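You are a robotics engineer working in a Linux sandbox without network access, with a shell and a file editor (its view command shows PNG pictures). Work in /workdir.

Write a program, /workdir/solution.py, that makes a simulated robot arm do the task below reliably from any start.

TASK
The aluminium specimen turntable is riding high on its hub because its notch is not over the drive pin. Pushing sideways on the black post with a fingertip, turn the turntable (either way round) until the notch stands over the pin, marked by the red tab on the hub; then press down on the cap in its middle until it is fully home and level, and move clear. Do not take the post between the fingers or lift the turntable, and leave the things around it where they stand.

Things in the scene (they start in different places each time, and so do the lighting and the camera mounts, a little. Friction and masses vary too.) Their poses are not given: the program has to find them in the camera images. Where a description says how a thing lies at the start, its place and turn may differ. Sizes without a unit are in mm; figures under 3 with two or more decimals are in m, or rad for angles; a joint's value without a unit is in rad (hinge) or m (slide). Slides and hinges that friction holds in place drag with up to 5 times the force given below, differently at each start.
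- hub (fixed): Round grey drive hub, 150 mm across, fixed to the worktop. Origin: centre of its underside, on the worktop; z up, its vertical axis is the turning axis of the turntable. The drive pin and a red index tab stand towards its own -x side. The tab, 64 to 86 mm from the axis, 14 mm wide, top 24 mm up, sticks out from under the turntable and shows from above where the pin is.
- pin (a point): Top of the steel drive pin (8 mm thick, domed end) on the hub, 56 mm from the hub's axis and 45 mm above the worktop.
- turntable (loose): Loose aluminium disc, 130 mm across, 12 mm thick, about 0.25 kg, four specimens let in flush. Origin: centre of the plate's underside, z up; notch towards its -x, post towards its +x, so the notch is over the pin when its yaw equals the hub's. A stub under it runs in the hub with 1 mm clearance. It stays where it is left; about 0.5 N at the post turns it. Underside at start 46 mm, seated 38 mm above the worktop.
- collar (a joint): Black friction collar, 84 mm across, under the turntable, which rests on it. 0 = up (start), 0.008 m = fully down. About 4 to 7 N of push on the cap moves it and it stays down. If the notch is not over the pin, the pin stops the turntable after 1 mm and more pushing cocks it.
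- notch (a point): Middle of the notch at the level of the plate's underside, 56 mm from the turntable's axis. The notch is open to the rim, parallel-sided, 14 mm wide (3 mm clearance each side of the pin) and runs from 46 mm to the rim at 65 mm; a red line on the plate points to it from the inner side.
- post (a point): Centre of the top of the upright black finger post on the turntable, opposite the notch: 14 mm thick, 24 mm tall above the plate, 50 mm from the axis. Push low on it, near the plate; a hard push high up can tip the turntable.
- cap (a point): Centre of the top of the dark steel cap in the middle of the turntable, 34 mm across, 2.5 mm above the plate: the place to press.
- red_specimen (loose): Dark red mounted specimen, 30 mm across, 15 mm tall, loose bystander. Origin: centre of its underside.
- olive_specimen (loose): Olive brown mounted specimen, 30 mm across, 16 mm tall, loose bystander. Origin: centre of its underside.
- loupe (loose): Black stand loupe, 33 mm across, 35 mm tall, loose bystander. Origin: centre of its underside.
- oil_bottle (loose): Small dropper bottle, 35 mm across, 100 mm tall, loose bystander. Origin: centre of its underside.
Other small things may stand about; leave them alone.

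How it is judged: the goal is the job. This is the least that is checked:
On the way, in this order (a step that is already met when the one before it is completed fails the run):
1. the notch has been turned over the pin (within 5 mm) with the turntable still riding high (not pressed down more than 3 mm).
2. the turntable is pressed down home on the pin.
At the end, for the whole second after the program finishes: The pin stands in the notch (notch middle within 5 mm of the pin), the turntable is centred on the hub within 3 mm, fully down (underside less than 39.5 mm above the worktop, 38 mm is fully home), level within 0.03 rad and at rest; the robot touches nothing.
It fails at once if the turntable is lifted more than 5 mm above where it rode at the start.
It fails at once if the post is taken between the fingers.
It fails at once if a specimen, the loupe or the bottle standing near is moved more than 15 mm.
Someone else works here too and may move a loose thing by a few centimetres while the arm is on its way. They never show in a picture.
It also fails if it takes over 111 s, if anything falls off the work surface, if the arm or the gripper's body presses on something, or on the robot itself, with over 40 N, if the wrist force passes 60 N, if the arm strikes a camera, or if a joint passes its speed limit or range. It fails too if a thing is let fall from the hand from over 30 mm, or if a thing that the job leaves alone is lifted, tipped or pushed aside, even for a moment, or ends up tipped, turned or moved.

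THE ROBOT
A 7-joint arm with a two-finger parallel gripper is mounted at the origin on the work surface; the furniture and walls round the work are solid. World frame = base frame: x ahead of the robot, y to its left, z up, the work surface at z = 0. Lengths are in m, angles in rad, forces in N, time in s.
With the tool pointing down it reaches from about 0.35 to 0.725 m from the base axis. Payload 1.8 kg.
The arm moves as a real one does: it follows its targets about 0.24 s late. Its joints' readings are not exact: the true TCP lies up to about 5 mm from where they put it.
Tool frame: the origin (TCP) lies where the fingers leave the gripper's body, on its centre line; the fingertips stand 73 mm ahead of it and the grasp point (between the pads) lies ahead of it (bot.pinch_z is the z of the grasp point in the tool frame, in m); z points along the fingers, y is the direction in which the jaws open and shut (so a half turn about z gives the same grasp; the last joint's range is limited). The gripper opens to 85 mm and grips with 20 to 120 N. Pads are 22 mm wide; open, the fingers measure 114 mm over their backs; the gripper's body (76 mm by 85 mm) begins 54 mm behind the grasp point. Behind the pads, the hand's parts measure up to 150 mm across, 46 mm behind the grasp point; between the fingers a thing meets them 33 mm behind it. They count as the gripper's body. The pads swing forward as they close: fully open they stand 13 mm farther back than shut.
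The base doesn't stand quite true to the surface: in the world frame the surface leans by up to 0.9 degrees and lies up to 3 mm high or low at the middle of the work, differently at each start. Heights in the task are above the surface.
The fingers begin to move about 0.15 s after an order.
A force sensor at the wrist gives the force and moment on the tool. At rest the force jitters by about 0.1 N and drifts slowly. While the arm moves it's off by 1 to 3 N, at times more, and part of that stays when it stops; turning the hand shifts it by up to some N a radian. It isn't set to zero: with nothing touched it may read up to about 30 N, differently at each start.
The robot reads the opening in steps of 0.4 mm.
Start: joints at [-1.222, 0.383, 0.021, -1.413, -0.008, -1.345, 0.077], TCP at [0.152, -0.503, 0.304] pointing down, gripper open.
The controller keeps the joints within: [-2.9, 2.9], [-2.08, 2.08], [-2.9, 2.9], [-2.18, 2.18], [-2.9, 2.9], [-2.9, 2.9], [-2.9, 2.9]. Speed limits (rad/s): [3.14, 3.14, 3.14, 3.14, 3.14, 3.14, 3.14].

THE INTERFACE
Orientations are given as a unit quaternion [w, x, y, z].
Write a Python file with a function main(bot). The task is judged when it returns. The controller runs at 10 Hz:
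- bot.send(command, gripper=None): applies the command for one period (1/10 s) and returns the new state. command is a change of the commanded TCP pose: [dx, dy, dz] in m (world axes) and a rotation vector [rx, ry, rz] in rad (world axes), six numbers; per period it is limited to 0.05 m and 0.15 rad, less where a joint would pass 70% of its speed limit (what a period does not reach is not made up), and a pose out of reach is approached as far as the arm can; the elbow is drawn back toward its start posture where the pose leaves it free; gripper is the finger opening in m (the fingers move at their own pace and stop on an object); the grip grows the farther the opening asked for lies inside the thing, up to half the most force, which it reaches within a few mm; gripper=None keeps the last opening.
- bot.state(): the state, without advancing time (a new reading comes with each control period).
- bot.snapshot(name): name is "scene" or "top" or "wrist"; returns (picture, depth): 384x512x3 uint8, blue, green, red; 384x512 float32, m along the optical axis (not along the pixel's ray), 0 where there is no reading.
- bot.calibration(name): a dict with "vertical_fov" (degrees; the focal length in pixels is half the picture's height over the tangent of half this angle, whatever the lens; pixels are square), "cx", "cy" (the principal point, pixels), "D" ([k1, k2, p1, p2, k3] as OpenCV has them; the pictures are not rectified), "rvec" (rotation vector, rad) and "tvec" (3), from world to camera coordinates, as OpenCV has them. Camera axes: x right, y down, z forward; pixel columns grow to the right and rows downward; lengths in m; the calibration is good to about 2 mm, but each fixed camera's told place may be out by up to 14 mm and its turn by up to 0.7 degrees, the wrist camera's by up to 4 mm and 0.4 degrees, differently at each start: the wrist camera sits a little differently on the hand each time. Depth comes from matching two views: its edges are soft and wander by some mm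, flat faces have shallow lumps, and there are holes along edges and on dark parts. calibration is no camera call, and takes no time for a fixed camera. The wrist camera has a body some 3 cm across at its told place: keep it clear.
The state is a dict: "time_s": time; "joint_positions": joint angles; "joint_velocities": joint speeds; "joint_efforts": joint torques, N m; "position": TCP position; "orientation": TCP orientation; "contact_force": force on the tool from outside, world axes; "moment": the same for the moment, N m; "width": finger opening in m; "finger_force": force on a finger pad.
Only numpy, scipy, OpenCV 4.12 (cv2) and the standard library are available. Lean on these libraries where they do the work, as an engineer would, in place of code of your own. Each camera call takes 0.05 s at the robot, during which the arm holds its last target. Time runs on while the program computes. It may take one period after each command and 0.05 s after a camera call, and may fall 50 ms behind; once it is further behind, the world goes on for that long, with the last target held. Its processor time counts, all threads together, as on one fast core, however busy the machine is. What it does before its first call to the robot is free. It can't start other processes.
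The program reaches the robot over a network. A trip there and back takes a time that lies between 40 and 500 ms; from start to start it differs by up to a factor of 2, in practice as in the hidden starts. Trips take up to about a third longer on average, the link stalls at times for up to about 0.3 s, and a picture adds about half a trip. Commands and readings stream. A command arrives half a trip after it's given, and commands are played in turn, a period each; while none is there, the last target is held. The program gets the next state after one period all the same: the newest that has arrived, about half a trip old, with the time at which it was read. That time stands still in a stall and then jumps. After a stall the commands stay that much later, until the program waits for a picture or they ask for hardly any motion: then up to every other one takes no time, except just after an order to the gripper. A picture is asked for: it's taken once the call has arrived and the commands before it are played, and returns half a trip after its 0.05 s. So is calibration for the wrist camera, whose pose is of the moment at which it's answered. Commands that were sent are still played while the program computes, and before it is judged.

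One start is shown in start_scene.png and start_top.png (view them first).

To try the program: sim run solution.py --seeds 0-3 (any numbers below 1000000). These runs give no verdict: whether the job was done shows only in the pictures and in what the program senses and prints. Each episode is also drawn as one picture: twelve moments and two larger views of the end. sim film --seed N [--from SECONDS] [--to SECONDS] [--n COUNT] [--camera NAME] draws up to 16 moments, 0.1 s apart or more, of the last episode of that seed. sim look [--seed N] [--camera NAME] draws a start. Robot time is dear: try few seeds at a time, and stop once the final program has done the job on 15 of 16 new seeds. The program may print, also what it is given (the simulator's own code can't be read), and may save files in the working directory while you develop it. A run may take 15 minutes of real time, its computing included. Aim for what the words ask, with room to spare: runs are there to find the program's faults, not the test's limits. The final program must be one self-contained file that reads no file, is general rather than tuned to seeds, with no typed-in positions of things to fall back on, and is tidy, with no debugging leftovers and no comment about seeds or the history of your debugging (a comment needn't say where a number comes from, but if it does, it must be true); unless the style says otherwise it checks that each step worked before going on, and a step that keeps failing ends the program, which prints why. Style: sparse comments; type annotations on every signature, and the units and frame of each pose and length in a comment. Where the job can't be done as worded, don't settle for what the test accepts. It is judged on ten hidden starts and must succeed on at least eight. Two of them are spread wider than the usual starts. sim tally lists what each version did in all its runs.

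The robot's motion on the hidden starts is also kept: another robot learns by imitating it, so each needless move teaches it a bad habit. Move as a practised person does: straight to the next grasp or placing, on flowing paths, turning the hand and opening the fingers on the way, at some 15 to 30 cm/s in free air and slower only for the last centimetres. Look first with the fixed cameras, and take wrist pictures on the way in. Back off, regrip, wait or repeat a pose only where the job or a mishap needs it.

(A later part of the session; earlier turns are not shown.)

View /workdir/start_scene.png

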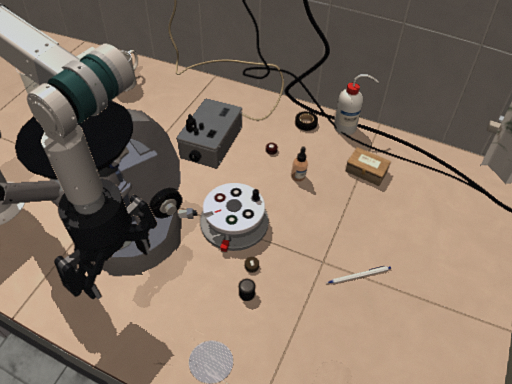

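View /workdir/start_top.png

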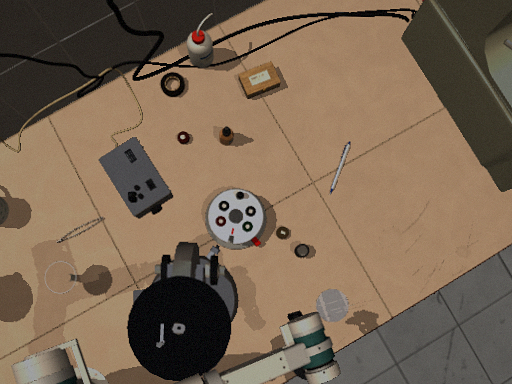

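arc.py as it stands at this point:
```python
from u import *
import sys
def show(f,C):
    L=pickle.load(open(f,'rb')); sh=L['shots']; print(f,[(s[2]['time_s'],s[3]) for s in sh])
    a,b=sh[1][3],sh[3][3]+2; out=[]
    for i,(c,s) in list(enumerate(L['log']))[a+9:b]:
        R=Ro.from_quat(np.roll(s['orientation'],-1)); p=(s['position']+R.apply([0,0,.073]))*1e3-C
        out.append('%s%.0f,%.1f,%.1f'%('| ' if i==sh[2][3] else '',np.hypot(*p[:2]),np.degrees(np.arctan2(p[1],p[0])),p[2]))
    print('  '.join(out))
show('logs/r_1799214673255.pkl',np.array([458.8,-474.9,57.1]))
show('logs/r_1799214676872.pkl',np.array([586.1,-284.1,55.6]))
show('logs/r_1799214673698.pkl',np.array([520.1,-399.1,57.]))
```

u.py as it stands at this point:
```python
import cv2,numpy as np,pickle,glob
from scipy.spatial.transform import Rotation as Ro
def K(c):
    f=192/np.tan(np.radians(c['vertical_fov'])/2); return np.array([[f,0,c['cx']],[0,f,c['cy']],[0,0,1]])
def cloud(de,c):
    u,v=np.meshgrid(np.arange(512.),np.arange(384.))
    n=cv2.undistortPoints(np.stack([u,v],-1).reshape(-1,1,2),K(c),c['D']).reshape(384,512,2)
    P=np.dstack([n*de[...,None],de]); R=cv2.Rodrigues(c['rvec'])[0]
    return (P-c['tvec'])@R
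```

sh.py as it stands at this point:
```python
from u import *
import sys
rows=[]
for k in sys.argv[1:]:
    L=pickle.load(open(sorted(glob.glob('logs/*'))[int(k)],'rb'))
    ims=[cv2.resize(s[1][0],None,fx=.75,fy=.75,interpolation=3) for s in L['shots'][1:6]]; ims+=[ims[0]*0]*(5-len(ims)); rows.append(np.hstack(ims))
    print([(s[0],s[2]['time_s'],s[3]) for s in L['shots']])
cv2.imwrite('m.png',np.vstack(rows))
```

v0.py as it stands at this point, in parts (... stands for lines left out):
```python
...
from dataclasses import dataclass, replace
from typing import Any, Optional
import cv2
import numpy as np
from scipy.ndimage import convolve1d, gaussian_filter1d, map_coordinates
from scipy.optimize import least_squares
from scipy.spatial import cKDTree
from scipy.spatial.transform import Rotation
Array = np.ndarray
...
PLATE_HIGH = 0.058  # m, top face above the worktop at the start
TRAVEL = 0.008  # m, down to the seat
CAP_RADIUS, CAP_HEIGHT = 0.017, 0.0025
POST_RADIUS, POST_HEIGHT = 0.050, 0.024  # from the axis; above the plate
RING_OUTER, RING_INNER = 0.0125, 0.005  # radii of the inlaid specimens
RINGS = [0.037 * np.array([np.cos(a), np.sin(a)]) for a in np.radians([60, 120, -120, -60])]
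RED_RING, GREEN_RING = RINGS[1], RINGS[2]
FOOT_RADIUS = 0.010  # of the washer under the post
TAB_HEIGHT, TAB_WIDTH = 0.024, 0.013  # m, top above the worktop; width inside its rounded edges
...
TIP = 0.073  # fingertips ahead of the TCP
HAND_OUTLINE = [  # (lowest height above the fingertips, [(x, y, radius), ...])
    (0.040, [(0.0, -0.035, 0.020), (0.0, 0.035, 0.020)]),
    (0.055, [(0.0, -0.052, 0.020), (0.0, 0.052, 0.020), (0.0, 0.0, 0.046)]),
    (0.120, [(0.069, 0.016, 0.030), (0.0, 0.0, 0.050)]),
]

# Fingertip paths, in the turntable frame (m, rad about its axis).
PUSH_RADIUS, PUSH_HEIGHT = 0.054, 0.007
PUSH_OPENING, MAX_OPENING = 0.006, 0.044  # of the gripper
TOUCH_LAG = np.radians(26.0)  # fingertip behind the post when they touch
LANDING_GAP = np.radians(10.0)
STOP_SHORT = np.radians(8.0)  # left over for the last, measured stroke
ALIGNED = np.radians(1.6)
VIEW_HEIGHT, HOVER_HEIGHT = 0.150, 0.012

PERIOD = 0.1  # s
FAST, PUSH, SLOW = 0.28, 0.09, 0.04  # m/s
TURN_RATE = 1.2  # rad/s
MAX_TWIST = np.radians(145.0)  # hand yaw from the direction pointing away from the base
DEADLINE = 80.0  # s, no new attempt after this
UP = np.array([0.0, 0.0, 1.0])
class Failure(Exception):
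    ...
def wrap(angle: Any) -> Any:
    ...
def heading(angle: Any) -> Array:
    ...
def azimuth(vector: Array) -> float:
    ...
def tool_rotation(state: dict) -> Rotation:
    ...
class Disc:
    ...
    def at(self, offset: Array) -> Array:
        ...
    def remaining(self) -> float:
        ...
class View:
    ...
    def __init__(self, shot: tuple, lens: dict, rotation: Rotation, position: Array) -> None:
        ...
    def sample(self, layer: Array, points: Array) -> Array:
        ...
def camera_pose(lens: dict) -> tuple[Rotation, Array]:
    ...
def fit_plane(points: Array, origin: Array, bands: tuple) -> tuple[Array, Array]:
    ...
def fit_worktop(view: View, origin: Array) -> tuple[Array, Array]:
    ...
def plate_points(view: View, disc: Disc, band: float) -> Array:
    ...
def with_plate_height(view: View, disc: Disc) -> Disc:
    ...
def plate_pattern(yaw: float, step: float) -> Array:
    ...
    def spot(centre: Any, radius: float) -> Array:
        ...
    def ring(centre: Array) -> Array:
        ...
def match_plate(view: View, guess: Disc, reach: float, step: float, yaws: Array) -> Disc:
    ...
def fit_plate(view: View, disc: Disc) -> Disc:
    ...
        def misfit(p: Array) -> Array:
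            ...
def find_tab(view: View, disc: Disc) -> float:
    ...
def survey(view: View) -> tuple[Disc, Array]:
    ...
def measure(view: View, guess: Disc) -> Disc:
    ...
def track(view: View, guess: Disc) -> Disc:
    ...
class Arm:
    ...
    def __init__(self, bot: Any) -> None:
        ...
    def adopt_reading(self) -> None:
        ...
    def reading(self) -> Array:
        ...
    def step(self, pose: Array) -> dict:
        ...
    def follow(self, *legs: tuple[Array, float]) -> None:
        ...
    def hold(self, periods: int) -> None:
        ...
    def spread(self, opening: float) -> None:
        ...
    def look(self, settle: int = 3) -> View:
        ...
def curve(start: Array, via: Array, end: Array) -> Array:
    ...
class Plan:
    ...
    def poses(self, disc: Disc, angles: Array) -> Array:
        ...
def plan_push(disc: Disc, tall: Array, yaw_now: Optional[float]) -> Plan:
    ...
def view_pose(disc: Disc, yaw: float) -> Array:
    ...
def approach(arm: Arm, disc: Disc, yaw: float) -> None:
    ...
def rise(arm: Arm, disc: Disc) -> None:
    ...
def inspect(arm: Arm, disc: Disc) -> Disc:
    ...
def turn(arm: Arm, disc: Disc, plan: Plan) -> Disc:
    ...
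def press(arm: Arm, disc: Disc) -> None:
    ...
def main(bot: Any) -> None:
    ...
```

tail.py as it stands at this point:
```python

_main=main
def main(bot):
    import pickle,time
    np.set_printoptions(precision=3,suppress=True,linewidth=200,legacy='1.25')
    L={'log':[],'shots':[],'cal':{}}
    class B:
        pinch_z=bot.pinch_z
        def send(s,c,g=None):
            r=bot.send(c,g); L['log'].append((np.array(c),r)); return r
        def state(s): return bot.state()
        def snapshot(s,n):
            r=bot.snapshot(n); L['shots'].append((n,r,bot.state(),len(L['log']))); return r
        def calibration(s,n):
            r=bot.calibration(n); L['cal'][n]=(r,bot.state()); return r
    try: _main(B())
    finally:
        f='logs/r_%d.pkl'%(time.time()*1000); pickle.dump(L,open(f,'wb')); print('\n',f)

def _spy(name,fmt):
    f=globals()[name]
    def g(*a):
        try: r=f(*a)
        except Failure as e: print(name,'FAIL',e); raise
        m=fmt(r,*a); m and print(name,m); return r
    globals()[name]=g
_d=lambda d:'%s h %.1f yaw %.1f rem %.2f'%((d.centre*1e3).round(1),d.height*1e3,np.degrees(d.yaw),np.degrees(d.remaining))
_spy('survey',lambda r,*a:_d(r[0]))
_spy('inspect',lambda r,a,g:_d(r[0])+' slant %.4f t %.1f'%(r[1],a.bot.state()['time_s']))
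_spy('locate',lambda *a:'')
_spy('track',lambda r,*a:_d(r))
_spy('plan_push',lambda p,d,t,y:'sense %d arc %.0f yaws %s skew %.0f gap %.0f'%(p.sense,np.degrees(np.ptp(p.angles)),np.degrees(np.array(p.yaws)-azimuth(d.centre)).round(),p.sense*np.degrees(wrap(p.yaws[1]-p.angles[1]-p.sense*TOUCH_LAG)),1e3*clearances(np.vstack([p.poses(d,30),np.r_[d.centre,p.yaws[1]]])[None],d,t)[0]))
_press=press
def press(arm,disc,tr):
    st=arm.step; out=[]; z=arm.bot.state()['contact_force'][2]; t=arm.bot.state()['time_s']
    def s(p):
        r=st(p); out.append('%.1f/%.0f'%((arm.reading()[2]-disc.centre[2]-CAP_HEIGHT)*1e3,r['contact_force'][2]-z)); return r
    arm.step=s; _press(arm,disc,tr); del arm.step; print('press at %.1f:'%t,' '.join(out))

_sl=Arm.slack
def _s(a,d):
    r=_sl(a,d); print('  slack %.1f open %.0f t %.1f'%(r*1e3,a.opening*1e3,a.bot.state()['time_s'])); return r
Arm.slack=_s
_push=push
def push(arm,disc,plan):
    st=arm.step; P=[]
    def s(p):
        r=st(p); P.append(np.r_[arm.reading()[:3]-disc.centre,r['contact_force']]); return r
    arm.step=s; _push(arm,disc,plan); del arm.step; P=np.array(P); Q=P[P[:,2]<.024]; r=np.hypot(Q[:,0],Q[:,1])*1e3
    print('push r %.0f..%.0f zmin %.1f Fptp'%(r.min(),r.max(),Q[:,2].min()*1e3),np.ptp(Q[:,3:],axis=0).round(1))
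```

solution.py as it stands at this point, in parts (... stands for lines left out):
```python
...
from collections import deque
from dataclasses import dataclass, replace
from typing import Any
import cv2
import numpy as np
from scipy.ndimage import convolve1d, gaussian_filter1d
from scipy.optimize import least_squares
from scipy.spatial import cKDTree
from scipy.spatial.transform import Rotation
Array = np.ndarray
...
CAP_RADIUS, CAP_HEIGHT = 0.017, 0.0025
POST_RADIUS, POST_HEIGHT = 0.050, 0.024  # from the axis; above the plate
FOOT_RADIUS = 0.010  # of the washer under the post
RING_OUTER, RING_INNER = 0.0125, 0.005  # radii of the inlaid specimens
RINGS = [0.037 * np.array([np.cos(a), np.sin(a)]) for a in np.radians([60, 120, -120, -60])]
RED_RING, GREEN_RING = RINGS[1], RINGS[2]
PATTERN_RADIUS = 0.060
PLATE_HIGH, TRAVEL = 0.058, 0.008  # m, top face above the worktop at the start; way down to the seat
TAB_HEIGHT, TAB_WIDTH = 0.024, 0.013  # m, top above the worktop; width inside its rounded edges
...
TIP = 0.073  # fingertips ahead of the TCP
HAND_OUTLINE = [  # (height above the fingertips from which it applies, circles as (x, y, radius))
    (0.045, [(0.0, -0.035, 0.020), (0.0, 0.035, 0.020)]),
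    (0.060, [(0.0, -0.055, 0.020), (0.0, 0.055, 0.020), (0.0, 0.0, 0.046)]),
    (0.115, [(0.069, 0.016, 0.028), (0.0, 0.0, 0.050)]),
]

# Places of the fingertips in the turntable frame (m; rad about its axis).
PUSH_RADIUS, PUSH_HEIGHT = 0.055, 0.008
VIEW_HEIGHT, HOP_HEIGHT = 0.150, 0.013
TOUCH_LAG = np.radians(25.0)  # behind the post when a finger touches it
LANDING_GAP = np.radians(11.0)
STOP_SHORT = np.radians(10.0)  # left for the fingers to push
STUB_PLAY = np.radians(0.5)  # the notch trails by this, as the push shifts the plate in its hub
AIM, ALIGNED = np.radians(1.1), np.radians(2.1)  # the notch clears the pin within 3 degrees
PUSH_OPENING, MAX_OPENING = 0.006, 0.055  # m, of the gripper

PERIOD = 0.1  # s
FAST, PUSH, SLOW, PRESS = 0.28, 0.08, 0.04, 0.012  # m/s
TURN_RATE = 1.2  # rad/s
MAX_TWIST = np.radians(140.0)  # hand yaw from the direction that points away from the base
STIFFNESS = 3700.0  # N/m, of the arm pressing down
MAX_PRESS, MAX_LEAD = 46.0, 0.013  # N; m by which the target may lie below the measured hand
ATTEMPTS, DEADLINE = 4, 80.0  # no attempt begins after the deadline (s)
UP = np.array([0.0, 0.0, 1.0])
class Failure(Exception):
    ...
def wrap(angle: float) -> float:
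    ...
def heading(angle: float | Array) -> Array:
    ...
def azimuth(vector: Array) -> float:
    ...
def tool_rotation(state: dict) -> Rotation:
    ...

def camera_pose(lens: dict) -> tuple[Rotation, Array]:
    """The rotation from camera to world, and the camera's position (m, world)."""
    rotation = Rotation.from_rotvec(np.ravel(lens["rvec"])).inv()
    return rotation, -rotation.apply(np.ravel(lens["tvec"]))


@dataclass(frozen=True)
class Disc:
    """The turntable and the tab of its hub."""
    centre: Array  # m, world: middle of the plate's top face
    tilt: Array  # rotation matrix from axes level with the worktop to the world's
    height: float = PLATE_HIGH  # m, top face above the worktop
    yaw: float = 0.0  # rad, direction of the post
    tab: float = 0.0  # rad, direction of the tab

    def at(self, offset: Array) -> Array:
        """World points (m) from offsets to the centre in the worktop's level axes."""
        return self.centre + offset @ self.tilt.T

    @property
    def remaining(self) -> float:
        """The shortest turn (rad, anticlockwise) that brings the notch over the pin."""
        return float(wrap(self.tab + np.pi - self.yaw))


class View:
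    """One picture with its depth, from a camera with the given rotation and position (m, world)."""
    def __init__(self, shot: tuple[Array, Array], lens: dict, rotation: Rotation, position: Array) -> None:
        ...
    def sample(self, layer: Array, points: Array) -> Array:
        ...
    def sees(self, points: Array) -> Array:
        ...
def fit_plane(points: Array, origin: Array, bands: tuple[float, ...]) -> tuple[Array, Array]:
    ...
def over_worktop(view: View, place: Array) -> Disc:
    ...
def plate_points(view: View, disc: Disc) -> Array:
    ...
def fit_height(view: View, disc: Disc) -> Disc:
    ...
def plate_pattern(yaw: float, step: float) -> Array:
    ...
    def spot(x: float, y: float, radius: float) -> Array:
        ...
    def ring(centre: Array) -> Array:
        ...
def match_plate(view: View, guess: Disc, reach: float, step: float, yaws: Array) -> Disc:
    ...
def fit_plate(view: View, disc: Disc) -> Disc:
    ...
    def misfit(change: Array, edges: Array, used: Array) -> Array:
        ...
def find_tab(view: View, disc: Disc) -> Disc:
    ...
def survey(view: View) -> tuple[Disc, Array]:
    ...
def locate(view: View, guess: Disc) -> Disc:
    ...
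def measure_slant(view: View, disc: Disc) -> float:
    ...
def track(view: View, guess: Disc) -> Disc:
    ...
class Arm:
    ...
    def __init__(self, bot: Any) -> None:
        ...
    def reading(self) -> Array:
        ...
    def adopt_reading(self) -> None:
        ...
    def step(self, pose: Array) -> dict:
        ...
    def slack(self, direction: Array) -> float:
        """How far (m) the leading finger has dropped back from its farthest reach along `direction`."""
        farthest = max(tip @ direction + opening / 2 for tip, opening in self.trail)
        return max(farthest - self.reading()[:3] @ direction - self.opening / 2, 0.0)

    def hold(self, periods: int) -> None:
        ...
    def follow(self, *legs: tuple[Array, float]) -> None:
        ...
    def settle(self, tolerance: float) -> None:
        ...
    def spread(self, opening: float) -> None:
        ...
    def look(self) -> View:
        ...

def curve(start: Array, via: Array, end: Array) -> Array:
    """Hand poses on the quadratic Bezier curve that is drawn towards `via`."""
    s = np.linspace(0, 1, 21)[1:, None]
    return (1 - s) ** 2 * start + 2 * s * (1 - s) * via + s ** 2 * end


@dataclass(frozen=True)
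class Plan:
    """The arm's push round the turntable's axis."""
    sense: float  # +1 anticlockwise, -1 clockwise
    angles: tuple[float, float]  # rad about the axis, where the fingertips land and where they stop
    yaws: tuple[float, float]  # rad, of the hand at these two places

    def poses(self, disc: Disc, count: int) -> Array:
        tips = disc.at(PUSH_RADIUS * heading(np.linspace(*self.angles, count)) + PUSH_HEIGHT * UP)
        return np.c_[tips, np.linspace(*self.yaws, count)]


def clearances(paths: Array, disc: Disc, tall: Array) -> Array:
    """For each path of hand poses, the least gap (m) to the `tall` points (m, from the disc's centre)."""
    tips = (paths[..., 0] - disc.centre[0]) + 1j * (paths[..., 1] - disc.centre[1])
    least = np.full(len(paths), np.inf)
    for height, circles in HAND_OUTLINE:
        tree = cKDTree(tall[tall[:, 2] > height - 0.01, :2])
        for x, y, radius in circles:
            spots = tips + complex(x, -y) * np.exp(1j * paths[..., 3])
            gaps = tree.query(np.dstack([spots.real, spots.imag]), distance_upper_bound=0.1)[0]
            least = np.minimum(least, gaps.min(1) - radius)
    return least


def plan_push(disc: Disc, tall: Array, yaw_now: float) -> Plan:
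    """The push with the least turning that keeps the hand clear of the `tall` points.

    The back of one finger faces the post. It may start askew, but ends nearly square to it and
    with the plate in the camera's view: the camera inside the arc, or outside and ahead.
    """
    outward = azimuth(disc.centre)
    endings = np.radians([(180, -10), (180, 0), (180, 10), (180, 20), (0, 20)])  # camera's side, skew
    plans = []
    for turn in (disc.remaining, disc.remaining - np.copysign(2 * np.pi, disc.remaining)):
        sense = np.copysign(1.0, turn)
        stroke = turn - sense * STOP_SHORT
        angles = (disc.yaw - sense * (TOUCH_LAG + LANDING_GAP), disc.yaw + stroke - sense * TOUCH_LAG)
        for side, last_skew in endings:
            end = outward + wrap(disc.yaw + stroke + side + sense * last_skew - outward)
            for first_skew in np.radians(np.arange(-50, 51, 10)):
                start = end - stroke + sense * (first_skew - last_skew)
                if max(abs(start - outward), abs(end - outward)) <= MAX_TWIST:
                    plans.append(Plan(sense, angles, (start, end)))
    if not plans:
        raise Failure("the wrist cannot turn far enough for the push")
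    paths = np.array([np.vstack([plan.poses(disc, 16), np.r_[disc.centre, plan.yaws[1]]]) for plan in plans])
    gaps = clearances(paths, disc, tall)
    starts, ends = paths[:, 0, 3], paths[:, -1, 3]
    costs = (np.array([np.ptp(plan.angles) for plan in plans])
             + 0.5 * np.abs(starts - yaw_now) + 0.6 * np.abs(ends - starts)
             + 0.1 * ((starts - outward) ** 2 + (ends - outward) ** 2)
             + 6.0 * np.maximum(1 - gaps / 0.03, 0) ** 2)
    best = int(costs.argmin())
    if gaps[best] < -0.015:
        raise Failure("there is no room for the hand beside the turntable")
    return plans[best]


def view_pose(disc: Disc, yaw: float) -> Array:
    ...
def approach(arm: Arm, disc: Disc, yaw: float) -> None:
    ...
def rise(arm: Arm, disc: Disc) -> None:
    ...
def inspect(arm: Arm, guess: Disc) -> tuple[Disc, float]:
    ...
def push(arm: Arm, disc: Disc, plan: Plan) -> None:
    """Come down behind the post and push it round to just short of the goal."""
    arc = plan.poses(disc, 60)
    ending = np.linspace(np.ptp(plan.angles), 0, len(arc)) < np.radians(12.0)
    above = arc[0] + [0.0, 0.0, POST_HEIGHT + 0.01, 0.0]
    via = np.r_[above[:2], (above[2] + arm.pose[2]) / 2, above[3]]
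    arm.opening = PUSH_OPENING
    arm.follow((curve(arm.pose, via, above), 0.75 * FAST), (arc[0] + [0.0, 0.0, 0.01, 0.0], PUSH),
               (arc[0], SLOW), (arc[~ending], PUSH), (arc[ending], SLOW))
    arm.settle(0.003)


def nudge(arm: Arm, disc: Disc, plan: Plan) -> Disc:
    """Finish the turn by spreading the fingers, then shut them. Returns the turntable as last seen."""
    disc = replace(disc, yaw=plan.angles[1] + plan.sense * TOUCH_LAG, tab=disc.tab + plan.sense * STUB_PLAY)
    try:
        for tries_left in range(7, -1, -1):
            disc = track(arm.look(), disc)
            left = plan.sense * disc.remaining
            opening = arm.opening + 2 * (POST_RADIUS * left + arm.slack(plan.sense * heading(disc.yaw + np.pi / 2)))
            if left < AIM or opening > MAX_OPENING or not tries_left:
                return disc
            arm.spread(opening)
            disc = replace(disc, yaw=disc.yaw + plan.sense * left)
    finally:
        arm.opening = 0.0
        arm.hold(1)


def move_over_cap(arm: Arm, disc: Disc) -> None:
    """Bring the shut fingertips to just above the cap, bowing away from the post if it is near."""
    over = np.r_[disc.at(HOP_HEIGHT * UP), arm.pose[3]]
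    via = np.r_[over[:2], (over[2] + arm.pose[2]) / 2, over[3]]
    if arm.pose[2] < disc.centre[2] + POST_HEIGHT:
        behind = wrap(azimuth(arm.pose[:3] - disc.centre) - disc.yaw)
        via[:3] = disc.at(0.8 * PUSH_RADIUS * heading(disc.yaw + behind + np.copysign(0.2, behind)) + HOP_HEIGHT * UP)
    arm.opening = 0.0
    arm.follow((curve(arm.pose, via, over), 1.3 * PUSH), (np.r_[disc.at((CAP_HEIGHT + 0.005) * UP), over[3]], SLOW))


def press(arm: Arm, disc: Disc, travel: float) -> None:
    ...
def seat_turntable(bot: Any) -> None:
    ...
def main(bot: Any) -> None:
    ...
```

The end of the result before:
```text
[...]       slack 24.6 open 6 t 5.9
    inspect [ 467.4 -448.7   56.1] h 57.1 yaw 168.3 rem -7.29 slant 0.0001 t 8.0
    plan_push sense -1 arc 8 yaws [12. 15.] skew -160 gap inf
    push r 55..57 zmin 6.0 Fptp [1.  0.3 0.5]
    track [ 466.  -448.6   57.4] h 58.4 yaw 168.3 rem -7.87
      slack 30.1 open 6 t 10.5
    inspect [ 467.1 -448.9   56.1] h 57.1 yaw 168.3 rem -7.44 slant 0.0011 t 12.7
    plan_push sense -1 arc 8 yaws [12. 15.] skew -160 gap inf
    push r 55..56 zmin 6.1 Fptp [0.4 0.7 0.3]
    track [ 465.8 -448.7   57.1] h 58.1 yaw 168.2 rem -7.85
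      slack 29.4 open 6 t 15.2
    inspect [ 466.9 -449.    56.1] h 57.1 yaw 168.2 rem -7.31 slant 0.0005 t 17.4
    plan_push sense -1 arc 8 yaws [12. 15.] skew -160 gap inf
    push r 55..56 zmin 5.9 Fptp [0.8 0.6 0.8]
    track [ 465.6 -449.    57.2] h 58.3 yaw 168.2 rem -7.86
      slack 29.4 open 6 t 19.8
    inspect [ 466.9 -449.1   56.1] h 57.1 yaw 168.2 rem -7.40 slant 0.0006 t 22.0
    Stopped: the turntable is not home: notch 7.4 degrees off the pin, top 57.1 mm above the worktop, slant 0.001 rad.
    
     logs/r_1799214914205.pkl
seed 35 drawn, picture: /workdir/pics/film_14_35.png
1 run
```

```bash
cd /workdir; python3 - <<'E'
s=open('solution.py').read()
def rep(a,b):
    global s
    assert s.count(a)==1,a
    s=s.replace(a,b)
rep('''has dropped back from its farthest reach along `direction`."""
        farthest = max(tip @ direction + opening / 2 for tip, opening in self.trail)
        return max(farthest - self.reading()[:3] @ direction - self.opening / 2, 0.0)
''','''has dropped back along `direction` after overshooting here."""
        here = self.reading()[:3]
        leads = [(tip - here) @ direction + (opening - self.opening) / 2
                 for tip, opening in self.trail if np.linalg.norm(tip - here) < 0.009]
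        return max([0.0, *leads])
''')
rep("TOUCH_LAG = np.radians(25.0)","TOUCH_LAG = np.radians(26.0)")
open('solution.py','w').write(s)
E
sed -i '/^show(/d' arc.py; python3 -c "
from arc import *
show('logs/r_1799214801888.pkl',np.array([469.6,-320.4,60.3]))
np.set_printoptions(precision=2,suppress=True,linewidth=200)
L=pickle.load(open('logs/r_1799214801888.pkl','rb'))
for i,(c,s) in enumerate(L['log'][:80]):
  if i%2==0: print(i,'%.2f'%s['time_s'],c*1e3,s['joint_positions'],s['contact_force'])
"
```

```text
logs/r_1799214801888.pkl [(0.3583, 0), (4.2583, 27), (9.2333, 70), (10.875, 81), (13.0083, 97), (15.9833, 120), (18.3583, 137), (21.1333, 158), (23.4, 175), (26.0583, 196), (28.4917, 214)]
44,-64.3,101.8  48,-68.9,80.6  50,-70.5,62.2  52,-71.8,48.0  52,-71.6,37.1  52,-71.2,28.2  52,-70.6,19.8  52,-69.0,14.7  52,-66.0,11.5  51,-62.3,9.1  50,-55.0,6.4  49,-48.6,5.8  49,-39.9,5.3  50,-32.8,5.0  50,-26.0,4.1  51,-14.8,3.3  51,-7.2,3.3  51,1.8,3.3  51,9.3,3.4  50,17.8,3.4  49,25.2,3.5  48,33.5,3.6  47,41.8,3.9  47,48.8,4.1  46,55.2,4.3  46,62.6,4.6  46,68.7,4.7  46,72.6,4.9  50,75.2,5.5  60,77.0,5.5  66,74.0,6.3  64,76.2,6.7  59,77.8,6.8  56,78.2,6.9  | 58,76.6,8.2  58,76.7,7.8  58,76.7,7.6  58,76.9,7.5  58,76.4,7.5  57,76.3,7.5  57,76.6,7.5  57,76.7,7.5  58,76.6,7.4  58,76.7,7.4  58,76.7,7.4  58,76.9,7.4  58,76.9,7.4
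0 1.02 [  3.83   1.13  -0.   -10.99  10.18 -11.51] [-1.22  0.39  0.03 -1.42  0.   -1.34  0.08] [0.52 0.49 4.46]
2 1.23 [ 18.5    2.42  -0.12   0.     0.   -70.47] [-1.22  0.39  0.03 -1.42  0.   -1.34  0.08] [0.34 0.63 4.48]
4 1.43 [  27.46    5.25   -0.4     0.      0.   -109.06] [-1.22  0.39  0.02 -1.42 -0.01 -1.34  0.09] [-0.41  0.28  4.38]
6 1.62 [  26.78    7.93   -0.77   -0.      0.   -113.96] [-1.18  0.39  0.02 -1.41 -0.01 -1.34  0.19] [-0.37  0.83  4.39]
8 1.82 [  25.67   10.82   -1.17   -0.     -0.   -117.93] [-1.1   0.41  0.01 -1.38 -0.01 -1.36  0.41] [-1.14  1.19  4.91]
10 2.02 [  23.95   13.71   -1.58    0.      0.   -119.77] [-1.    0.44 -0.   -1.34 -0.01 -1.37  0.71] [-0.64  1.25  4.03]
12 2.20 [  21.84   16.5    -1.97   -0.      0.   -120.  ] [-0.91  0.47 -0.02 -1.3   0.   -1.38  0.98] [-0.26  0.9   4.81]
14 2.20 [  17.74   16.82   -2.06    0.      0.   -106.68] [-0.91  0.47 -0.02 -1.3   0.   -1.38  0.98] [-0.26  0.9   4.81]
16 2.62 [  6.34   6.73  -0.83   0.     0.   -40.04] [-0.71  0.54 -0.05 -1.21  0.04 -1.41  1.59] [2.04 3.69 3.34]
18 2.82 [ 0.    0.   -0.    0.   -0.   -0.02] [-0.66  0.55 -0.07 -1.19  0.02 -1.42  1.76] [-1.21 -0.27  5.03]
20 3.02 [0. 0. 0. 0. 0. 0.] [-0.57  0.57 -0.08 -1.17  0.05 -1.42  2.03] [-1.38  1.83  4.98]
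22 3.23 [0. 0. 0. 0. 0. 0.] [-0.51  0.59 -0.09 -1.15  0.06 -1.42  2.23] [0.09 2.69 4.39]
24 3.42 [0. 0. 0. 0. 0. 0.] [-0.5   0.59 -0.09 -1.15  0.06 -1.42  2.3 ] [-0.46  2.72  4.81]
26 3.62 [0. 0. 0. 0. 0. 0.] [-0.5   0.59 -0.08 -1.15  0.05 -1.42  2.32] [-0.18  2.82  4.53]
28 4.66 [-0.71 -2.98 -6.29  0.    0.   -0.3 ] [-0.52  0.59 -0.04 -1.15  0.03 -1.42  2.34] [-0.09  2.75  4.52]
30 4.84 [ -1.58  -6.65 -17.29   0.    -0.    -0.67] [-0.52  0.59 -0.04 -1.15  0.03 -1.42  2.34] [0.11 3.04 4.78]
32 5.05 [ -1.02  -4.31 -19.77   0.     0.    -0.44] [-0.52  0.58 -0.04 -1.17  0.02 -1.4   2.34] [-0.36  2.81  4.88]
34 5.24 [ -0.27  -1.13 -14.72   0.     0.    -0.11] [-0.53  0.59 -0.03 -1.19  0.03 -1.36  2.33] [0.42 3.73 4.7 ]
36 5.43 [-0.01 -0.04 -8.    0.    0.   -0.  ] [-0.56  0.62 -0.03 -1.23  0.02 -1.29  2.31] [-0.21  1.92  4.6 ]
38 5.66 [ 0.77  0.3  -4.54  0.   -0.    7.85] [-0.57  0.66 -0.03 -1.28  0.02 -1.2   2.3 ] [-0.66  1.98  4.  ]
40 5.85 [ 4.54  2.33 -1.43  0.    0.   48.93] [-0.58  0.68 -0.02 -1.31  0.02 -1.15  2.3 ] [-0.11  2.56  4.82]
42 6.06 [ 6.16  4.82 -0.04 -0.    0.   75.55] [-0.58  0.7  -0.02 -1.33  0.01 -1.11  2.3 ] [-0.5   2.1   4.43]
44 6.25 [ 4.57  6.42 -0.   -0.    0.   76.17] [-0.58  0.71 -0.   -1.34  0.   -1.1   2.27] [-0.51  2.47  4.77]
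46 6.46 [ 2.54  7.46  0.    0.    0.   76.17] [-0.59  0.71  0.03 -1.34 -0.02 -1.1   2.19] [-0.55  2.13  4.73]
48 6.65 [ 0.29  7.87  0.01  0.   -0.   76.17] [-0.59  0.72  0.07 -1.34 -0.05 -1.1   2.09] [-0.96  2.31  5.44]
50 6.85 [-1.98  7.63  0.01  0.    0.   76.17] [-0.58  0.72  0.1  -1.34 -0.08 -1.1   1.98] [-1.39  1.32  5.49]
52 7.05 [-4.08  6.74  0.01  0.   -0.   76.17] [-0.58  0.7   0.13 -1.36 -0.09 -1.09  1.87] [-0.14  2.12  4.34]
54 7.25 [-5.61  5.19  0.01  0.   -0.   73.8 ] [-0.57  0.69  0.15 -1.4  -0.11 -1.08  1.76] [-1.11  0.47  3.7 ]
56 7.45 [-5.1   2.9   0.01  0.    0.   56.38] [-0.57  0.66  0.17 -1.44 -0.13 -1.06  1.64] [-1.11  0.8   3.61]
58 7.66 [-3.08  1.12  0.01  0.   -0.   31.25] [-0.57  0.63  0.19 -1.5  -0.14 -1.03  1.5 ] [-1.16  0.4   3.19]
60 7.84 [-0.83  0.24  0.   -0.    0.    8.23] [-0.58  0.6   0.2  -1.55 -0.16 -1.01  1.39] [-1.08 -0.5   3.12]
62 8.06 [0. 0. 0. 0. 0. 0.] [-0.58  0.58  0.21 -1.59 -0.16 -0.99  1.29] [ 0.05 -1.43  2.83]
64 8.26 [0. 0. 0. 0. 0. 0.] [-0.58  0.57  0.21 -1.61 -0.15 -0.98  1.23] [ 0.37 -1.55  3.98]
66 8.46 [0. 0. 0. 0. 0. 0.] [-0.56  0.56  0.21 -1.61 -0.13 -0.98  1.21] [0.25 0.37 4.34]
68 8.66 [0. 0. 0. 0. 0. 0.] [-0.56  0.56  0.19 -1.61 -0.12 -0.98  1.2 ] [0.07 1.53 4.4 ]
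70 9.41 [0. 0. 0. 0. 0. 0.] [-0.54  0.56  0.15 -1.6  -0.1  -0.98  1.19] [0.05 1.   4.55]
72 9.61 [0. 0. 0. 0. 0. 0.] [-0.54  0.57  0.15 -1.6  -0.1  -0.98  1.19] [-0.24  1.1   4.54]
74 9.81 [0. 0. 0. 0. 0. 0.] [-0.54  0.57  0.15 -1.6  -0.1  -0.98  1.18] [0.37 1.05 4.82]
76 10.01 [0. 0. 0. 0. 0. 0.] [-0.53  0.57  0.14 -1.6  -0.09 -0.98  1.18] [-0.03  1.04  4.7 ]
78 10.21 [0. 0. 0. 0. 0. 0.] [-0.52  0.57  0.13 -1.6  -0.09 -0.98  1.18] [0.08 1.05 4.9 ]
```

```bash
cd /workdir; cat > err.py <<'E'
from u import *
import sys
fs=sorted(glob.glob('logs/*')); rows=[]
for f in [fs[int(k)] for k in sys.argv[1:]]:
    L=pickle.load(open(f,'rb')); sh=L['shots']; a,b=sh[1][3],sh[2][3]
    C=np.array([c for c,s in L['log'][a:b]]); S=[s for c,s in L['log'][a:b]]
    p0=sh[1][2]['position']; cmd=p0+np.cumsum(C[:,:3],0)-[0,0,.073]
    tip=np.array([s['position']+Ro.from_quat(np.roll(s['orientation'],-1)).apply([0,0,.073]) for s in S]); t=np.array([s['time_s'] for s in S]); tc=t[0]+.1*np.arange(len(t))
    best=None
    for d in np.arange(0.1,.9,.02):
        tt=np.arange(tc[0],tc[-1]+1,.01); x=np.stack([np.interp(tt-d,tc,c) for c in cmd.T],1)
        for i in range(1,len(tt)): x[i]=x[i-1]+(x[i]-x[i-1])*.01/.12
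        e=tip-np.stack([np.interp(t,tt,c) for c in x.T],1)
        if best is None or (e**2).sum()<best[0]: best=((e**2).sum(),d,e)
    e=best[2]; az=np.arctan2(tip[:,1],tip[:,0]); et=-e[:,0]*np.sin(az)+e[:,1]*np.cos(az); er=e[:,0]*np.cos(az)+e[:,1]*np.sin(az)
    V=np.array([s['joint_velocities'] for s in S])
    im=np.full((260,620,3),255,'u1')
    for y in (30,80,130,180,230): cv2.line(im,(0,y),(620,y),(220,220,220))
    for v,k,col in [(et,1e4,(0,0,255)),(er,1e4,(255,0,0)),(V[:,2],400,(0,160,0)),(V[:,0],400,(0,200,220)),(C[:,5],600,(0,0,0))]:
        cv2.polylines(im,[np.c_[(t-t[0])*100,130-v*k].astype('i4')],0,col,1)
    cv2.putText(im,f[-10:-4]+' d=%.2f'%best[1],(5,15),0,.5,0); rows.append(im)
while len(rows)%3: rows.append(rows[0]*0)
cv2.imwrite('m.png',np.vstack([np.hstack(rows[i:i+3]) for i in range(0,len(rows),3)]))
E
python3 err.py 0 1 2 3 4 5 6 7 8
```

View /workdir/m.png

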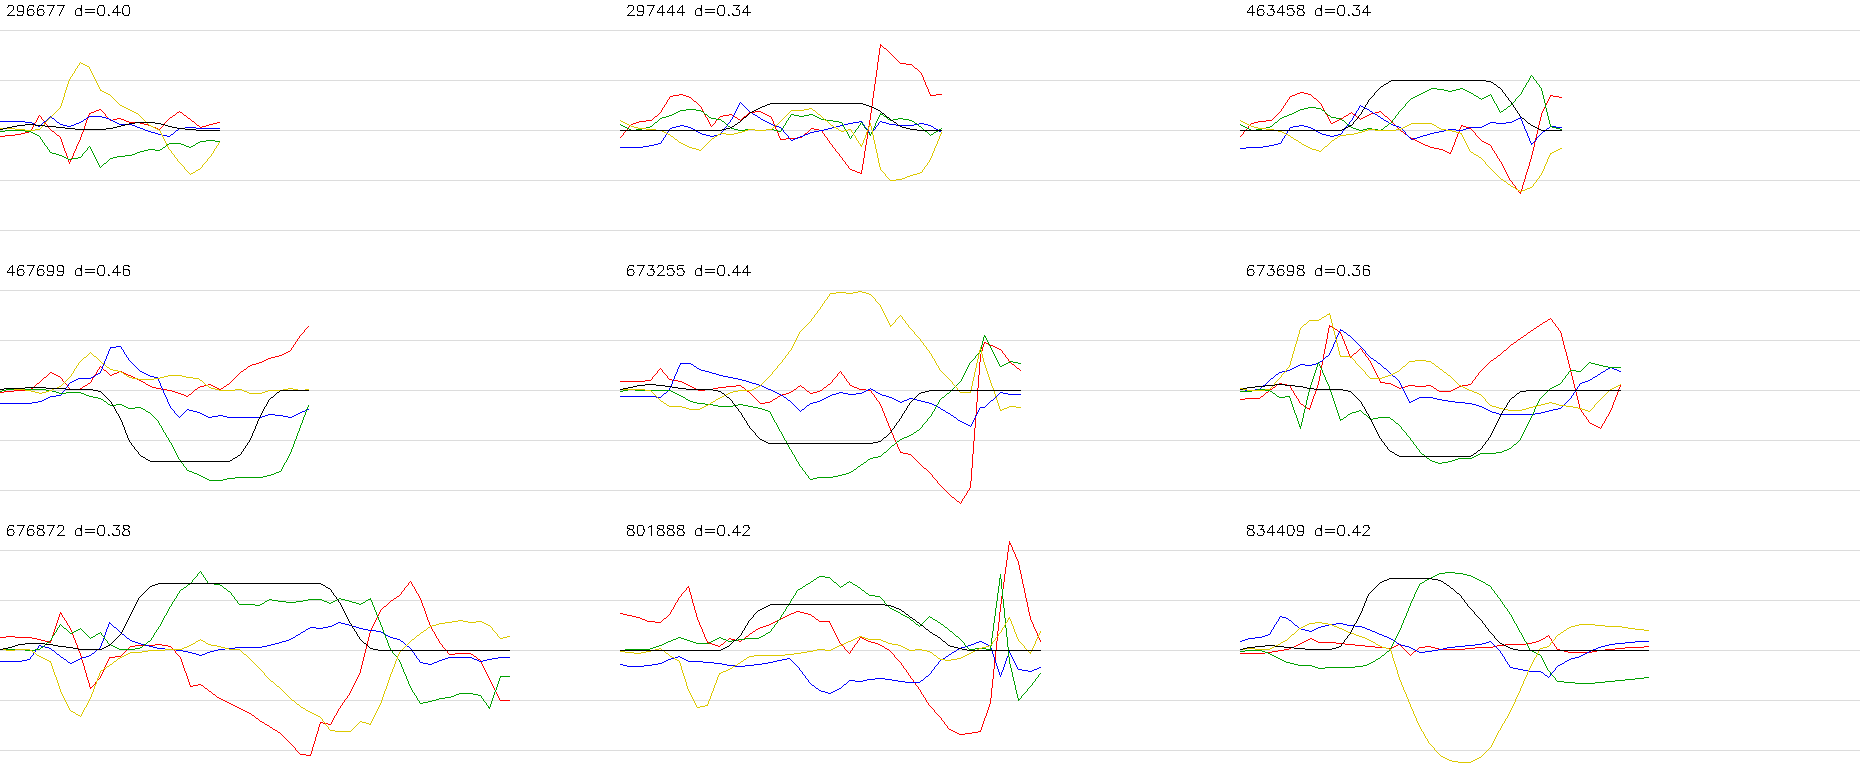

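```bash
cd /workdir; python3 - <<'E'
s=open('solution.py').read()
def rep(a,b):
    global s
    assert s.count(a)==1,a
    s=s.replace(a,b)
rep("PUSH_RADIUS, PUSH_HEIGHT = 0.055, 0.008\nVIEW_HEIGHT, HOP_HEIGHT = 0.150, 0.013\nTOUCH_LAG = np.radians(26.0)  # behind the post when a finger touches it\n",
"VIEW_HEIGHT, HOP_HEIGHT, PUSH_HEIGHT = 0.150, 0.013, 0.008\nTOUCH_DISTANCE = 0.024  # from the post's axis when a finger touches it\nROLL = 0.7  # share of the hand's skew by which it goes round the post, rolling without slip\n")
a=s.index("@dataclass(frozen=True)\nclass Plan"); b=s.index("def clearances")
s=s[:a]+'''@dataclass(frozen=True)
class Plan:
    """The arm's push round the turntable's axis. Each pair holds the values (rad) at its two ends."""
    sense: float  # +1 anticlockwise, -1 clockwise
    angles: tuple[float, float]  # direction of a post that the finger would just touch
    skews: tuple[float, float]  # of the finger's back from square to the post's path, anticlockwise
    yaws: tuple[float, float]  # of the hand

    def poses(self, disc: Disc, count: int) -> Array:
        angles, skews = np.linspace(*self.angles, count), np.linspace(*self.skews, count)
        behind = TOUCH_DISTANCE * heading(angles - self.sense * np.pi / 2 + ROLL * skews)
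        return np.c_[disc.at(POST_RADIUS * heading(angles) + behind + PUSH_HEIGHT * UP), np.linspace(*self.yaws, count)]


'''+s[b:]
rep("angles = (disc.yaw - sense * (TOUCH_LAG + LANDING_GAP), disc.yaw + stroke - sense * TOUCH_LAG)","angles = (disc.yaw - sense * LANDING_GAP, disc.yaw + turn - sense * STOP_SHORT)")
rep("        stroke = turn - sense * STOP_SHORT\n","")
rep("wrap(disc.yaw + stroke + side","wrap(angles[1] + side")
rep("np.arange(-50, 51, 10)","np.arange(-40, 41, 10)")
rep("start = end - stroke + sense","start = end - (angles[1] - angles[0]) + sense")
rep("Plan(sense, angles, (start, end))","Plan(sense, angles, (sense * first_skew, sense * last_skew), (start, end))")
rep("yaw=plan.angles[1] + plan.sense * TOUCH_LAG","yaw=plan.angles[1]")
rep("0.8 * PUSH_RADIUS * heading","0.8 * POST_RADIUS * heading")
rep("(arc[~ending], PUSH), (arc[ending], SLOW))","(arc[~ending], PUSH), (arc[ending], SLOW))")
open('solution.py','w').write(s)
t=open('tail.py').read()
t=t.replace("p.sense*np.degrees(wrap(p.yaws[1]-p.angles[1]-p.sense*TOUCH_LAG))","p.sense*np.degrees(p.skews)").replace("skew %.0f gap","skew %s gap")
open('tail.py','w').write(t)
E
cat > feas.py <<'E'
from solution import *
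bad=0;A=[];
for y in range(0,360,6):
  for t in range(1,360,6):
    d=Disc(np.array([.6,0,.058]),np.eye(3),yaw=np.radians(y),tab=np.radians(t))
    try: p=plan_push(d,np.zeros((0,3)),0.); A.append(np.degrees([np.ptp(p.angles),abs(d.remaining),np.ptp(p.yaws),abs(p.yaws[0]),abs(p.yaws[1])]))
    except Failure: bad+=1; print(y,t)
A=np.array(A); print(bad,A.mean(0),A.max(0),np.mean(A[:,0]>A[:,1]+5),(A[:,0]-A[:,1]).max())
E
python3 feas.py | tail -20; cat solution.py tail.py > dev.py; for s in 8 20 35; do sim run dev.py --seeds $s; done
```

```text
186 193
186 199
354 1
354 7
354 13
354 19
354 25
354 31
354 37
354 43
354 49
354 313
354 319
354 325
354 331
354 337
354 343
354 349
354 355
72 [90.17006803 88.60034014 63.09750567 44.53401361 53.64512472] [218. 179. 168. 139. 137.] 0.022675736961451247 75.00000000000006
seed 8: ran (2.36 s, 0.29 s of it while the program computed)
  peaks (forces smoothed over 0.04 s; joint_speed as a share of its limit): {'wrist_N': 0.56, 'joint_speed': 0.02}
  printed:
    survey [ 467.9 -327.7   58. ] h 58.0 yaw 324.0 rem 146.07
    plan_push FAIL the wrist cannot turn far enough for the push
    Stopped: the wrist cannot turn far enough for the push.
    
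     logs/r_1799215012771.pkl
1 run
seed 20: ran (30.16 s, 1.73 s of it while the program computed)
  peaks (forces smoothed over 0.04 s; joint_speed as a share of its limit): {'wrist_N': 1.66, 'joint_speed': 0.2}
  printed:
    survey [ 407.4 -400.    58. ] h 58.0 yaw 21.0 rem -30.90
    plan_push sense -1 arc 32 yaws [36. 25.] skew [40. 20.] gap inf
    inspect [ 415.3 -384.6   60.9] h 57.2 yaw 20.9 rem -29.79 slant 0.0021 t 4.5
    plan_push sense -1 arc 31 yaws [35. 24.] skew [40. 20.] gap 80
    push r 60..64 zmin 8.0 Fptp [0.7 1.1 1.3]
    track [ 416.7 -387.4   60.7] h 57.0 yaw 2.6 rem -11.92
      slack 0.0 open 6 t 7.8
    track [ 415.  -387.1   60.5] h 56.8 yaw -7.6 rem -1.78
      slack 0.7 open 27 t 9.1
    track [ 415.  -387.2   60.6] h 56.8 yaw -12.1 rem 2.73
      slack 0.0 open 31 t 10.1
    inspect [ 415.5 -386.7   60.9] h 57.0 yaw 347.7 rem 2.68 slant 0.0004 t 12.6
    plan_push sense 1 arc 4 yaws [30. 43.] skew [10. 20.] gap 64
    push r 58..60 zmin 9.0 Fptp [0.7 1.3 0.6]
    track FAIL the turntable is not in the picture
    Looking again: the turntable is not in the picture.
    inspect [ 415.4 -386.    60.9] h 57.1 yaw 347.6 rem 2.66 slant 0.0022 t 18.2
    plan_push sense 1 arc 4 yaws [40. 43.] skew [20. 20.] gap 64
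    push r 59..60 zmin 9.7 Fptp [0.8 0.7 0.8]
    track FAIL the turntable is not in the picture
    Looking again: the turntable is not in the picture.
    inspect [ 414.7 -385.9   61. ] h 57.1 yaw 347.6 rem 2.56 slant 0.0016 t 23.4
    plan_push sense 1 arc 4 yaws [40. 43.] skew [20. 20.] gap 64
    push r 59..60 zmin 9.1 Fptp [0.3 0.3 0.6]
    track FAIL the turntable is not in the picture
    Looking again: the turntable is not in the picture.
    inspect [ 415. -386.   61.] h 57.1 yaw 347.6 rem 2.59 slant 0.0017 t 28.7
    Stopped: the turntable is not home: notch 2.6 degrees off the pin, top 57.1 mm above the worktop, slant 0.002 rad.
    
     logs/r_1799215052190.pkl
seed 20 drawn, picture: /workdir/pics/film_16_20.png
1 run
seed 35: ran (22.32 s, 1.35 s of it while the program computed)
  peaks (forces smoothed over 0.04 s; joint_speed as a share of its limit): {'wrist_N': 16.18, 'joint_speed': 0.18}
  printed:
    survey [ 463.2 -453.    58. ] h 58.0 yaw 168.0 rem -7.35
    plan_push sense -1 arc 8 yaws [13. 15.] skew [30. 20.] gap inf
    inspect [ 466.8 -449.    56.4] h 57.1 yaw 169.0 rem -7.82 slant 0.0014 t 3.3
    plan_push sense -1 arc 9 yaws [14. 15.] skew [30. 20.] gap inf
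    push r 60..64 zmin 7.5 Fptp [0.5 0.6 0.6]
    track [ 464.6 -449.9   56.4] h 57.2 yaw 168.7 rem -8.03
      slack 0.0 open 6 t 5.8
    track [ 466.7 -447.1   56.4] h 57.2 yaw 167.0 rem -6.35
      slack 0.0 open 20 t 6.9
    track [ 466.6 -448.2   56.1] h 56.9 yaw 157.8 rem 2.86
      slack 0.2 open 31 t 7.9
    inspect [ 467.7 -448.5   56.4] h 57.1 yaw 157.9 rem 2.61 slant 0.0002 t 10.1
    plan_push sense 1 arc 4 yaws [11. 14.] skew [0. 0.] gap inf
    push r 55..56 zmin 9.0 Fptp [0.8 0.5 0.9]
    track [ 467.6 -448.4   55.9] h 56.7 yaw 157.9 rem 3.06
      slack 0.3 open 6 t 12.6
    track [ 467.5 -448.4   56. ] h 56.8 yaw 157.8 rem 3.13
      slack 0.6 open 12 t 13.6
    track [ 467.3 -448.6   55.9] h 56.7 yaw 157.9 rem 3.03
      slack 0.3 open 19 t 14.5
    track [ 466.9 -449.9   56.2] h 57.0 yaw 160.2 rem 0.81
      slack 0.0 open 24 t 15.5
    press at 16.7: 8.3/-0 7.1/-0 6.1/-1 5.4/-0 4.3/-1 3.4/-1 2.5/-0 1.7/-0 1.1/1 1.0/4 0.9/8 -0.2/8 -1.2/8 -2.3/8 -3.5/8 -4.6/8 -5.6/8 -6.6/8 -7.1/11 -7.1/12 -7.1/13
    inspect [ 467.1 -450.4   48.9] h 49.1 yaw 160.4 rem 1.10 slant 0.0007 t 20.9
    Seated, with the notch 1.1 degrees off the pin.
    
     logs/r_1799215085458.pkl
seed 35 drawn, picture: /workdir/pics/film_17_35.png
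1 run
```

```bash
cd /workdir; python3 sh.py -2 -1; python3 -c "
from u import *
np.set_printoptions(precision=1,suppress=True,linewidth=200)
fs=sorted(glob.glob('logs/*'))
for f,C in ((fs[-2],[415.3,-384.6,60.9]),(fs[-1],[466.8,-449,56.4])):
  L=pickle.load(open(f,'rb')); sh=L['shots']; ev=[(s['time_s'],'',s) for c,s in L['log'][sh[2][3]-4:sh[4][3]+3]]+[(s[2]['time_s'],'shot',s[2]) for s in sh[2:5]]
  for t,n,s in sorted(ev,key=lambda e:e[0]):
    R=Ro.from_quat(np.roll(s['orientation'],-1)); p=(s['position']+R.apply([0,0,.073]))*1e3-C
    print('%.2f r %.1f a %.1f z %.1f w %.1f'%(t,np.hypot(*p[:2]),np.degrees(np.arctan2(p[1],p[0])),p[2],s['width']*1e3),s['contact_force'],n)
"
```

View /workdir/m.png

```text
[('top', 0.35, 0), ('wrist', 4.35, 28), ('wrist', 7.7167, 55), ('wrist', 8.9917, 62), ('wrist', 10.0417, 67), ('wrist', 12.4083, 85), ('wrist', 15.5917, 110), ('wrist', 17.95, 128), ('wrist', 20.8667, 150), ('wrist', 23.2167, 168), ('wrist', 26.1917, 191), ('wrist', 28.5333, 209)]
[('top', 0.2583, 0), ('wrist', 3.1667, 20), ('wrist', 5.725, 40), ('wrist', 6.7917, 46), ('wrist', 7.8667, 52), ('wrist', 9.9167, 68), ('wrist', 12.575, 89), ('wrist', 13.5167, 94), ('wrist', 14.4667, 99), ('wrist', 15.4667, 104), ('wrist', 20.7167, 152)]
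6.92 r 61.1 a 33.9 z 8.0 w 6.1 [ 4.6 -1.7  1. ] 
7.04 r 60.5 a 29.1 z 8.0 w 6.1 [ 4.8 -1.7  1.9] 
7.13 r 60.1 a 26.7 z 8.0 w 6.1 [ 4.7 -2.   1.4] 
7.24 r 59.8 a 25.0 z 8.0 w 6.1 [ 5.  -1.6  1. ] 
7.72 r 60.4 a 23.3 z 8.2 w 6.1 [ 4.6 -1.9  1.2] shot
7.91 r 60.8 a 22.9 z 8.2 w 6.1 [ 4.9 -1.7  1.2] 
8.01 r 60.6 a 23.2 z 8.2 w 6.1 [ 4.9 -1.8  1.2] 
8.11 r 60.4 a 23.3 z 8.2 w 6.1 [ 5.  -1.7  1.3] 
8.20 r 60.2 a 23.4 z 8.2 w 6.1 [ 5.1 -1.8  1.1] 
8.30 r 61.1 a 24.1 z 8.1 w 11.4 [ 5.2 -1.1  1.4] 
8.41 r 62.0 a 24.6 z 8.0 w 17.4 [ 5.5 -1.4  1.1] 
8.49 r 63.0 a 25.2 z 8.0 w 22.4 [ 5.3 -1.2  1.2] 
8.99 r 61.3 a 24.3 z 8.1 w 26.9 [ 5.2 -1.8  1.4] shot
9.16 r 61.2 a 24.1 z 8.2 w 26.9 [ 5.5 -2.   1.2] 
9.26 r 61.2 a 24.0 z 8.2 w 26.9 [ 5.5 -1.8  0.9] 
9.34 r 61.1 a 24.0 z 8.2 w 26.9 [ 5.6 -1.7  1.1] 
9.46 r 61.0 a 23.9 z 8.2 w 26.9 [ 5.8 -1.7  1.2] 
9.56 r 60.3 a 23.8 z 8.2 w 29.6 [ 5.1 -2.   1.4] 
10.04 r 59.5 a 23.5 z 8.1 w 31.1 [ 5.4 -1.8  1.4] shot
10.21 r 59.5 a 23.4 z 8.1 w 31.1 [ 5.1 -1.8  1. ] 
10.31 r 59.5 a 23.4 z 8.1 w 31.5 [ 5.  -2.   1.1] 
10.41 r 59.7 a 23.5 z 8.1 w 31.5 [ 4.9 -2.2  1.2] 
5.04 r 62.8 a -160.0 z 14.0 w 6.1 [-2.7 -0.4 -1.1] 
5.15 r 61.7 a -161.6 z 10.9 w 6.1 [-3.   0.2 -0.6] 
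5.25 r 60.9 a -163.3 z 8.9 w 6.1 [-2.7  0.  -0.6] 
5.34 r 60.1 a -164.9 z 7.4 w 6.1 [-3.1 -0.1 -0.6] 
5.72 r 59.4 a -167.1 z 6.0 w 6.1 [-3.   0.3 -0.7] shot
5.91 r 59.9 a -166.7 z 7.0 w 6.1 [-3.  -0.  -0.9] 
6.00 r 59.9 a -166.7 z 7.3 w 6.1 [-2.7  0.2 -0.9] 
6.11 r 59.9 a -166.6 z 7.5 w 6.1 [-2.8  0.3 -0.9] 
6.22 r 60.1 a -166.6 z 7.5 w 9.5 [-2.9  0.3 -1. ] 
6.30 r 60.8 a -166.3 z 7.6 w 13.3 [-2.8 -0.2 -0.9] 
6.42 r 61.7 a -165.9 z 7.6 w 18.6 [-3.  -0.2 -0.8] 
6.79 r 61.9 a -166.6 z 7.7 w 20.1 [-3.6 -0.1 -1.5] shot
6.97 r 61.4 a -167.4 z 7.7 w 20.1 [-3.6 -0.3 -1.1] 
7.07 r 61.1 a -167.2 z 7.9 w 20.1 [-3.8 -0.4 -1. ] 
7.17 r 60.6 a -166.8 z 8.2 w 20.1 [-3.7  0.2 -1.2] 
7.28 r 61.0 a -166.3 z 8.4 w 23.5 [-4.  -0.5 -1.4] 
7.38 r 60.2 a -166.3 z 8.6 w 28.4 [-3.8 -0.8 -0.9] 
7.47 r 59.5 a -166.5 z 8.7 w 30.3 [-3.1 -0.5 -0.9] 
7.87 r 59.6 a -166.3 z 8.0 w 31.1 [-3.  -0.2 -0.4] shot
8.03 r 59.6 a -166.3 z 7.7 w 31.1 [-3.1 -0.2 -0.4] 
8.14 r 59.6 a -166.3 z 7.7 w 31.1 [-3.1 -0.2 -0.5] 
8.23 r 59.7 a -166.3 z 7.7 w 31.1 [-3.1 -0.1 -0.5]
```

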